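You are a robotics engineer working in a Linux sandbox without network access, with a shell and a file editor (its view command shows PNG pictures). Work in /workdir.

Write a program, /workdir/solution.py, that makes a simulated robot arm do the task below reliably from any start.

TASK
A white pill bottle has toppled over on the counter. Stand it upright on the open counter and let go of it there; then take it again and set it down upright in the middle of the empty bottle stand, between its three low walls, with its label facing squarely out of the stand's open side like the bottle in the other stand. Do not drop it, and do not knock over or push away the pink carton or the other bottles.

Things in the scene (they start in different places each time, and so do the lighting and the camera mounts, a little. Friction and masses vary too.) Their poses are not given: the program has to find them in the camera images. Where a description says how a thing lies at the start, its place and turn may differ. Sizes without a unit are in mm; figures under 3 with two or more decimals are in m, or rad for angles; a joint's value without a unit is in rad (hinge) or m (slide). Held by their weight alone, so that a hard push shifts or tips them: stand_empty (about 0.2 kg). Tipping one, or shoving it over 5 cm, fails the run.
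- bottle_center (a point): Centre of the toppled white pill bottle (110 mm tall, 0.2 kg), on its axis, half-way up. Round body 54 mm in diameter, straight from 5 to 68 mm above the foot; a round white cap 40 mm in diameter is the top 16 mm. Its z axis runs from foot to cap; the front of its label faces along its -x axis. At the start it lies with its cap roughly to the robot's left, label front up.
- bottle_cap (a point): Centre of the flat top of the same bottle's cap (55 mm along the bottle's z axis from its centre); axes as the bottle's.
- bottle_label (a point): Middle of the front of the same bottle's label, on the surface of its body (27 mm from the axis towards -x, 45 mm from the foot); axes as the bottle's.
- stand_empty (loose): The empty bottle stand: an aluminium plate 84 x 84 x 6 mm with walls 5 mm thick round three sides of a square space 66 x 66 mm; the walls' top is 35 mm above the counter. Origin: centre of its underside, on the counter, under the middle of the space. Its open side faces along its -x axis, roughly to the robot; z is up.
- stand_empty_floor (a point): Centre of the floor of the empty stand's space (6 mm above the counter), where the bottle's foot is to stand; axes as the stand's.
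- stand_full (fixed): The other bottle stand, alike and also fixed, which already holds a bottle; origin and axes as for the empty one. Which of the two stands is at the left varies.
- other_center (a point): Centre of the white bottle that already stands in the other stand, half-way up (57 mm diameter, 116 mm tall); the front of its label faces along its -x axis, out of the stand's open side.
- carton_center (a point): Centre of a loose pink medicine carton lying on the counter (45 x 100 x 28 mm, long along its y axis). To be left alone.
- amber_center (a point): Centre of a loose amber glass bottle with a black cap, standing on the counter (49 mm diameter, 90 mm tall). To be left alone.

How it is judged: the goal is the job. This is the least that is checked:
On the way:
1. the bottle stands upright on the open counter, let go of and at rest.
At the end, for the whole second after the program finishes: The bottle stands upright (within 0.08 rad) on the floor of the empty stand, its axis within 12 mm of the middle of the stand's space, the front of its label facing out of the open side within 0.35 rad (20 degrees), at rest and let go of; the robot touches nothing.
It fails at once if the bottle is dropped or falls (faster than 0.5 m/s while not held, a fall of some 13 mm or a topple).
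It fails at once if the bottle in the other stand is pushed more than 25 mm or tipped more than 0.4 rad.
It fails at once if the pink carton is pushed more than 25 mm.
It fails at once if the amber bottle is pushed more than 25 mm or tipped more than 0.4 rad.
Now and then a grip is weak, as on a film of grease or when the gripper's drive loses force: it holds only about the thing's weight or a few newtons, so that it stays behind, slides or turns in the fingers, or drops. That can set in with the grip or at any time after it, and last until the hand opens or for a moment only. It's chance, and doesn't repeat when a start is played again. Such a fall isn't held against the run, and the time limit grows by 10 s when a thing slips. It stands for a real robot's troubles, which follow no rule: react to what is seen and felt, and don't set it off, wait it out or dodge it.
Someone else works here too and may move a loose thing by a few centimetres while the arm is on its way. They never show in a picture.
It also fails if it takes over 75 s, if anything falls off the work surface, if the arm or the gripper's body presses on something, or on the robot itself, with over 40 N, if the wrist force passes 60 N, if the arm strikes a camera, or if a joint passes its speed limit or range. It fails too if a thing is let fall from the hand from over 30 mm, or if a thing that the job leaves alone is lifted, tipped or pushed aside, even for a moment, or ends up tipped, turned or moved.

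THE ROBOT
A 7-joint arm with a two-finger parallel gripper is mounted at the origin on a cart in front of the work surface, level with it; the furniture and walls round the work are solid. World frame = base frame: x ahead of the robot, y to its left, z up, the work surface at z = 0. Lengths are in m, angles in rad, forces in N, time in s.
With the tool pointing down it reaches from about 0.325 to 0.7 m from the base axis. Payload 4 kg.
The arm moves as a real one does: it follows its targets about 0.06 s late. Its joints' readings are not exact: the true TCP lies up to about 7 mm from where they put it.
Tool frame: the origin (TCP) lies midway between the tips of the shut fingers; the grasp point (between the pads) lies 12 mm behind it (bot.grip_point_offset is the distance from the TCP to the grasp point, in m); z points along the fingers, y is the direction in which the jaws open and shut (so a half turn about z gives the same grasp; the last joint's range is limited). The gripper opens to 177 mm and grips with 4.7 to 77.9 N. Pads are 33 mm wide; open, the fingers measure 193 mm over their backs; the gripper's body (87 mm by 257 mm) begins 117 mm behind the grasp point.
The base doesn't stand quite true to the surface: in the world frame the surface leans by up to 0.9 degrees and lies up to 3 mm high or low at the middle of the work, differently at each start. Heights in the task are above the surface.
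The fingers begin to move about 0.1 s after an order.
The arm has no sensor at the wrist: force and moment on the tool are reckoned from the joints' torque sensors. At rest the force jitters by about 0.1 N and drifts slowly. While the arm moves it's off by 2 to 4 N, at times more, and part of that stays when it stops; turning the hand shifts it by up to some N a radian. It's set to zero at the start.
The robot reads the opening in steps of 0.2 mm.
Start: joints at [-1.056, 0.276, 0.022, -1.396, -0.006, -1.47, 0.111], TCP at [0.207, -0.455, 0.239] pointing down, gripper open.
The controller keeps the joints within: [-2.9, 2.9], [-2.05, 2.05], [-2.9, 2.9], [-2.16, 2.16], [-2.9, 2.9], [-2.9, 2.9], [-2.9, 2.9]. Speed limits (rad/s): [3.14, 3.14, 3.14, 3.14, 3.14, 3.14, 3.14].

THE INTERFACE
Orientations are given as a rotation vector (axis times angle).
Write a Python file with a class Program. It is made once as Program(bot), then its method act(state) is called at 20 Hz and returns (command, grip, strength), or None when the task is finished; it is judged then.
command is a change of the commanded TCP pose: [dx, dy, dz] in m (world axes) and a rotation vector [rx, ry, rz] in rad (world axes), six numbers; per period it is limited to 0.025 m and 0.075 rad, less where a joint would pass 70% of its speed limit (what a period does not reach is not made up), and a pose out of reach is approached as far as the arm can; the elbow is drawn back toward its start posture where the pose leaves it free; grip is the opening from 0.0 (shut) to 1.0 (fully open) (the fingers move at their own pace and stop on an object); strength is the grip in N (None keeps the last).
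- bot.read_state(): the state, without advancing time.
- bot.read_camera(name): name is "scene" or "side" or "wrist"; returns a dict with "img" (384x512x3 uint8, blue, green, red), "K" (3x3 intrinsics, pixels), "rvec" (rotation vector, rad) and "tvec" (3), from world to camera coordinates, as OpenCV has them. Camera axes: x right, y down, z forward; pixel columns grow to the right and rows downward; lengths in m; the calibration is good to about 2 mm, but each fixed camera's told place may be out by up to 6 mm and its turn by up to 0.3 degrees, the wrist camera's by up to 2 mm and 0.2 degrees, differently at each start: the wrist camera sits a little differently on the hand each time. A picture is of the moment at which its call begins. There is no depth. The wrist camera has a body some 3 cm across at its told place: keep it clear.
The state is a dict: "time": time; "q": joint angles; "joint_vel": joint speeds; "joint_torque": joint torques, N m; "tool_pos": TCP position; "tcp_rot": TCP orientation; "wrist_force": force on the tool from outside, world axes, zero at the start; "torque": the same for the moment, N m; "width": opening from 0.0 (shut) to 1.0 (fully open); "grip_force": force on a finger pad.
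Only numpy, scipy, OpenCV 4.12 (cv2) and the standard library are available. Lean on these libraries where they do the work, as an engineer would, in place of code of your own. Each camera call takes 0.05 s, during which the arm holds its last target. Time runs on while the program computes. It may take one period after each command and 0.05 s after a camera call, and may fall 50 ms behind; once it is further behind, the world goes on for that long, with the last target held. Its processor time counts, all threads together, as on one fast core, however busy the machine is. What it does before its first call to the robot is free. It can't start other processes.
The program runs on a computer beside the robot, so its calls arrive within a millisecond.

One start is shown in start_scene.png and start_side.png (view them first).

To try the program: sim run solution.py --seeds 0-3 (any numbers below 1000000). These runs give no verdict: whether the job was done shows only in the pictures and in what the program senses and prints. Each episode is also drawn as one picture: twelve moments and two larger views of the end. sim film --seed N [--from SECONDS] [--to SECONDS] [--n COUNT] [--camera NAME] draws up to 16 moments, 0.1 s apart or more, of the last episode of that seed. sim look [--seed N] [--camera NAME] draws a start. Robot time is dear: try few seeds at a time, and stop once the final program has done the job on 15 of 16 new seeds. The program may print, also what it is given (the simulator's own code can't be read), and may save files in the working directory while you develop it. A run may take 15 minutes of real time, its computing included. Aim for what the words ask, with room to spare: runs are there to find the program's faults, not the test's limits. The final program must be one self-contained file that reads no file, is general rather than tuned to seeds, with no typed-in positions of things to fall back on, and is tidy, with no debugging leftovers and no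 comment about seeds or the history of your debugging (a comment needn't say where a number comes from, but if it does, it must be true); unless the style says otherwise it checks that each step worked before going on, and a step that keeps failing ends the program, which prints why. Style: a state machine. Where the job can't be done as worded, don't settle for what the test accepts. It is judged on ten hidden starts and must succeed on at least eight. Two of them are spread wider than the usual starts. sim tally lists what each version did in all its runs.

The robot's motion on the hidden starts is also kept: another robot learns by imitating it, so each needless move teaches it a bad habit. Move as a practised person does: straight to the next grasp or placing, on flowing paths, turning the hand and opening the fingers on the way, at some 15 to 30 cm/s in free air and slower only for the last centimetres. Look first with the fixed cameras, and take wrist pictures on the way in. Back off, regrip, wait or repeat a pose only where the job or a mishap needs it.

```bash
cd /workdir; ls -la; sim --help; nproc; python3 -V
```

View /workdir/start_scene.png

View /workdir/start_side.png

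```text
total 580
drwxr-xr-x  3 agent agent   4096 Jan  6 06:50 .
drwxr-xr-x 23 root  root    4096 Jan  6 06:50 ..
drwxr-xr-x  2 agent agent   4096 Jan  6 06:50 pics
-rw-r--r--  1 agent agent 312700 Jan  1  1970 start_scene.png
-rw-r--r--  1 agent agent 266216 Jan  1  1970 start_side.png
usage: sim [-h] {run,look,film,tally} ...

positional arguments:
  {run,look,film,tally}

options:
  -h, --help            show this help message and exit
4
Python 3.13.15
```

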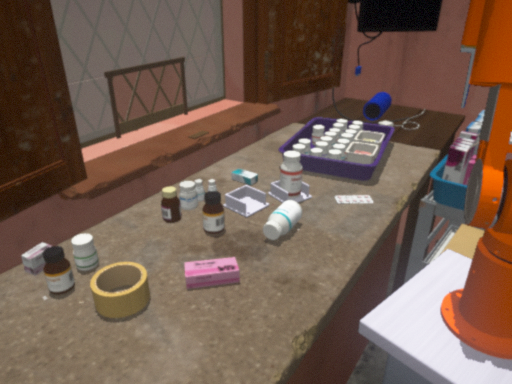

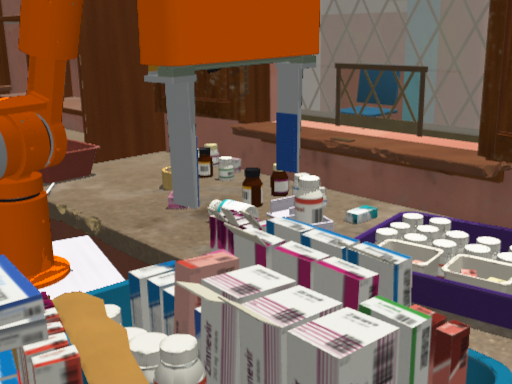

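```bash
cd /workdir; for c in run look film tally; do sim $c --help; done; ls pics; python3 -c "import cv2,scipy,numpy;print(cv2.__version__,scipy.__version__,numpy.__version__)"; python3 -c "import matplotlib"
```

```text
usage: sim run [-h] [--seeds SEEDS] [--film] program

positional arguments:
  program

options:
  -h, --help     show this help message and exit
  --seeds SEEDS
  --film
usage: sim look [-h] [--seed SEED] [--camera CAMERA]

options:
  -h, --help       show this help message and exit
  --seed SEED
  --camera CAMERA
usage: sim film [-h] [--seed SEED] [--from START] [--to STOP] [--n N]
                [--camera CAMERA]

options:
  -h, --help       show this help message and exit
  --seed SEED
  --from START
  --to STOP
  --n N
  --camera CAMERA
usage: sim tally [-h] [program]

positional arguments:
  program

options:
  -h, --help  show this help message and exit
4.12.0 1.16.1 2.3.5
Traceback (most recent call last):
  File "<string>", line 1, in <module>
    import matplotlib
ModuleNotFoundError: No module named 'matplotlib'
```

```bash
cd /workdir; for s in 0 1 2 3 4 5; do sim look --seed $s --camera scene; done; sim look --seed 0 --camera wrist; sim look --seed 0; ls pics
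```

```text
picture: /workdir/pics/look_1.png
picture: /workdir/pics/look_2.png
picture: /workdir/pics/look_3.png
picture: /workdir/pics/look_4.png
picture: /workdir/pics/look_5.png
picture: /workdir/pics/look_6.png
picture: /workdir/pics/look_7.png
picture: /workdir/pics/look_8.png
look_1.png
look_2.png
look_3.png
look_4.png
look_5.png
look_6.png
look_7.png
look_8.png
```

```bash
cd /workdir; python3 -c "
import cv2,numpy as np
I=[cv2.imread(f'pics/look_{i}.png') for i in range(1,9)]
print([i.shape for i in I])
cv2.imwrite('m.png',np.vstack([np.hstack(I[0:3]),np.hstack(I[3:6])]))"
```

View /workdir/m.png

View /workdir/pics/look_7.png

View /workdir/pics/look_8.png

```text
[(384, 512, 3), (384, 512, 3), (384, 512, 3), (384, 512, 3), (384, 512, 3), (384, 512, 3), (384, 512, 3), (384, 512, 3)]
```

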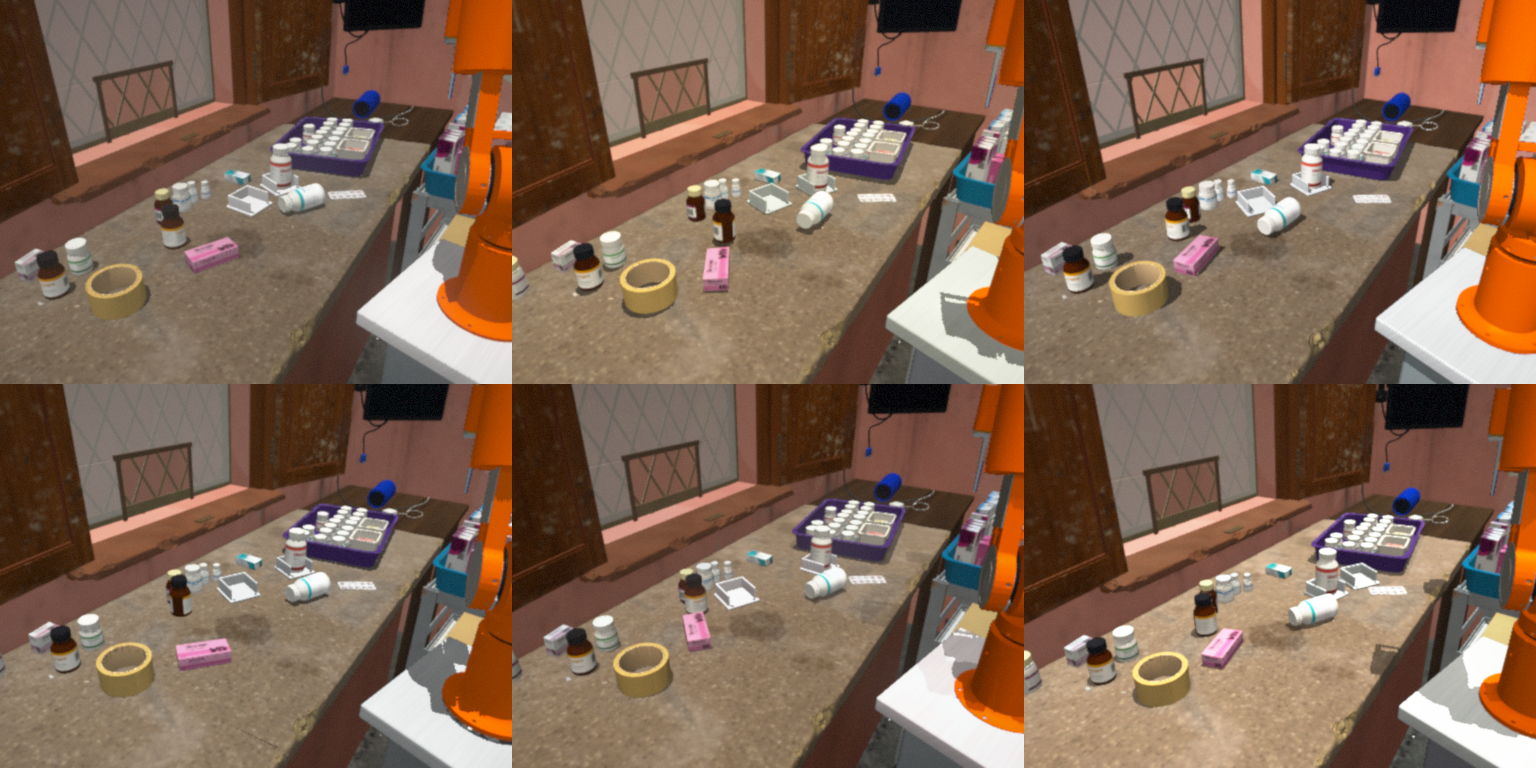

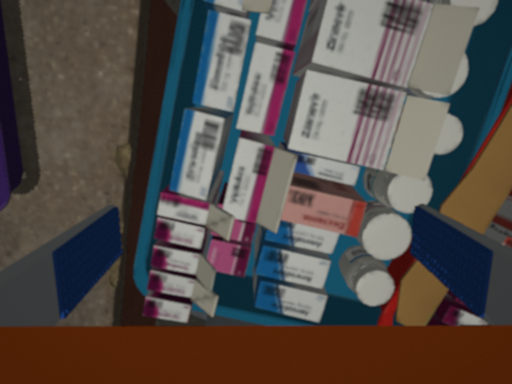

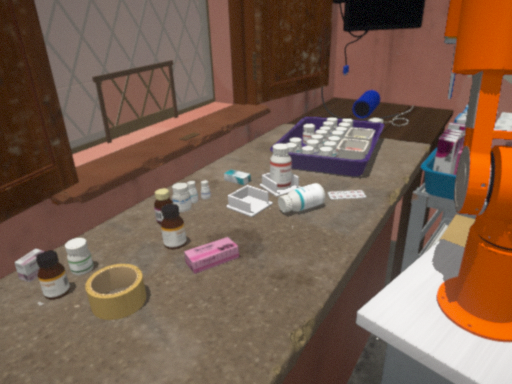

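```bash
cd /workdir; mkdir -p data; cat > probe0.py <<'E'
import numpy as np, pickle, time, cv2
from scipy.spatial.transform import Rotation as R
np.set_printoptions(precision=4,suppress=True)
class Program:
    def __init__(s,bot):
        s.bot=bot
        print([a for a in dir(bot) if not a.startswith('_')], bot.grip_point_offset)
    def act(s,st):
        d={n:s.bot.read_camera(n) for n in ('scene','side','wrist')}
        d['st']=st
        print(st)
        for n in ('scene','side','wrist'):
            c=d[n];Rc=R.from_rotvec(np.ravel(c['rvec'])).as_matrix();p=-Rc.T@np.ravel(c['tvec'])
            print(n,np.array(c['K']).ravel(),p,Rc[2])
        Rt=R.from_rotvec(st['tcp_rot']).as_matrix()
        print(Rt);print(Rt.T@(p-st['tool_pos']));print(Rt.T@Rc.T)
        pickle.dump(d,open(f'data/start_{time.time_ns()}.pkl','wb'))
        return None
E
sim run probe0.py --seeds 0-1; ls data
```

```text
seed 0: ran (1.45 s)
  peaks (forces smoothed over 0.04 s; joint_speed as a share of its limit): {'wrist_N': 0.61, 'joint_speed': 0.0}
  printed:
    ['MotionError', 'grip_point_offset', 'read_camera', 'read_state'] 0.0115
    {'time': 0.0, 'q': array([-1.0543,  0.2797,  0.0261, -1.4   , -0.004 , -1.4679,  0.1114]), 'joint_vel': array([-0.0032,  0.0034, -0.0019, -0.0044,  0.0023,  0.0045,  0.0008]), 'joint_torque': array([ -0.185 , -21.2498,  -0.9962,  11.6034,  -1.0236,   0.0023,
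             0.0147]), 'tool_pos': array([ 0.2092, -0.4533,  0.2349]), 'tcp_rot': array([-2.6401,  1.6926,  0.0061]), 'wrist_force': array([0., 0., 0.]), 'torque': array([-0.0019, -0.0012, -0.0029]), 'grip_force': 0.0, 'width': 0.9998647125140925}
    scene [408.4355   0.     260.6142   0.     408.4355 195.6308   0.       0.
       1.    ] [-0.1301  0.6288  0.5011] [ 0.6472 -0.6071 -0.4611]
    side [601.9368   0.     249.7418   0.     601.9368 189.0098   0.       0.
       1.    ] [-0.1332 -1.0449  0.3932] [ 0.479   0.8431 -0.2443]
    wrist [380.2117   0.     253.0708   0.     380.2117 189.2169   0.       0.
       1.    ] [ 0.2466 -0.5183  0.4588] [-0.0916  0.2037 -0.9748]
    [[ 0.4174 -0.9087 -0.0003]
     [-0.9087 -0.4174  0.0067]
     [-0.0062 -0.0025 -1.    ]]
    [ 0.0733 -0.0075 -0.2244]
    [[-0.0001 -0.9761 -0.2172]
     [ 1.     -0.0003  0.0006]
     [-0.0007 -0.2172  0.9761]]
seed 1: ran (1.45 s)
  peaks (forces smoothed over 0.04 s; joint_speed as a share of its limit): {'wrist_N': 0.71, 'joint_speed': 0.0}
  printed:
    ['MotionError', 'grip_point_offset', 'read_camera', 'read_state'] 0.0115
    {'time': 0.0, 'q': array([-1.0578,  0.2797,  0.026 , -1.4   , -0.0041, -1.4678,  0.1126]), 'joint_vel': array([-0.0024,  0.0047,  0.0042, -0.001 ,  0.0031,  0.0024,  0.0015]), 'joint_torque': array([  0.4988, -21.2822,  -0.6958,  11.6488,  -0.9399,  -0.0197,
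             0.0167]), 'tool_pos': array([ 0.2075, -0.4541,  0.2349]), 'tcp_rot': array([-2.6362,  1.699 ,  0.0061]), 'wrist_force': array([0., 0., 0.]), 'torque': array([ 0.0029, -0.0065,  0.0019]), 'grip_force': 0.0, 'width': 0.9998647125140925}
    scene [408.4355   0.     260.6142   0.     408.4355 195.6308   0.       0.
       1.    ] [-0.1079  0.6517  0.5032] [ 0.6605 -0.5889 -0.4657]
    side [601.9368   0.     249.7418   0.     601.9368 189.0098   0.       0.
       1.    ] [-0.1104 -1.0363  0.4313] [ 0.4655  0.8362 -0.2901]
    wrist [380.2117   0.     253.0708   0.     380.2117 189.2169   0.       0.
       1.    ] [ 0.2447 -0.5192  0.4588] [-0.0906  0.204  -0.9748]
    [[ 0.4131 -0.9107 -0.0003]
     [-0.9107 -0.413   0.0066]
     [-0.0062 -0.0024 -1.    ]]
    [ 0.0733 -0.0074 -0.2244]
    [[-0.0002 -0.9761 -0.2172]
     [ 1.     -0.0003  0.0006]
     [-0.0007 -0.2172  0.9761]]
2 run
start_1799218352165171383.pkl
start_1799218352165263413.pkl
```

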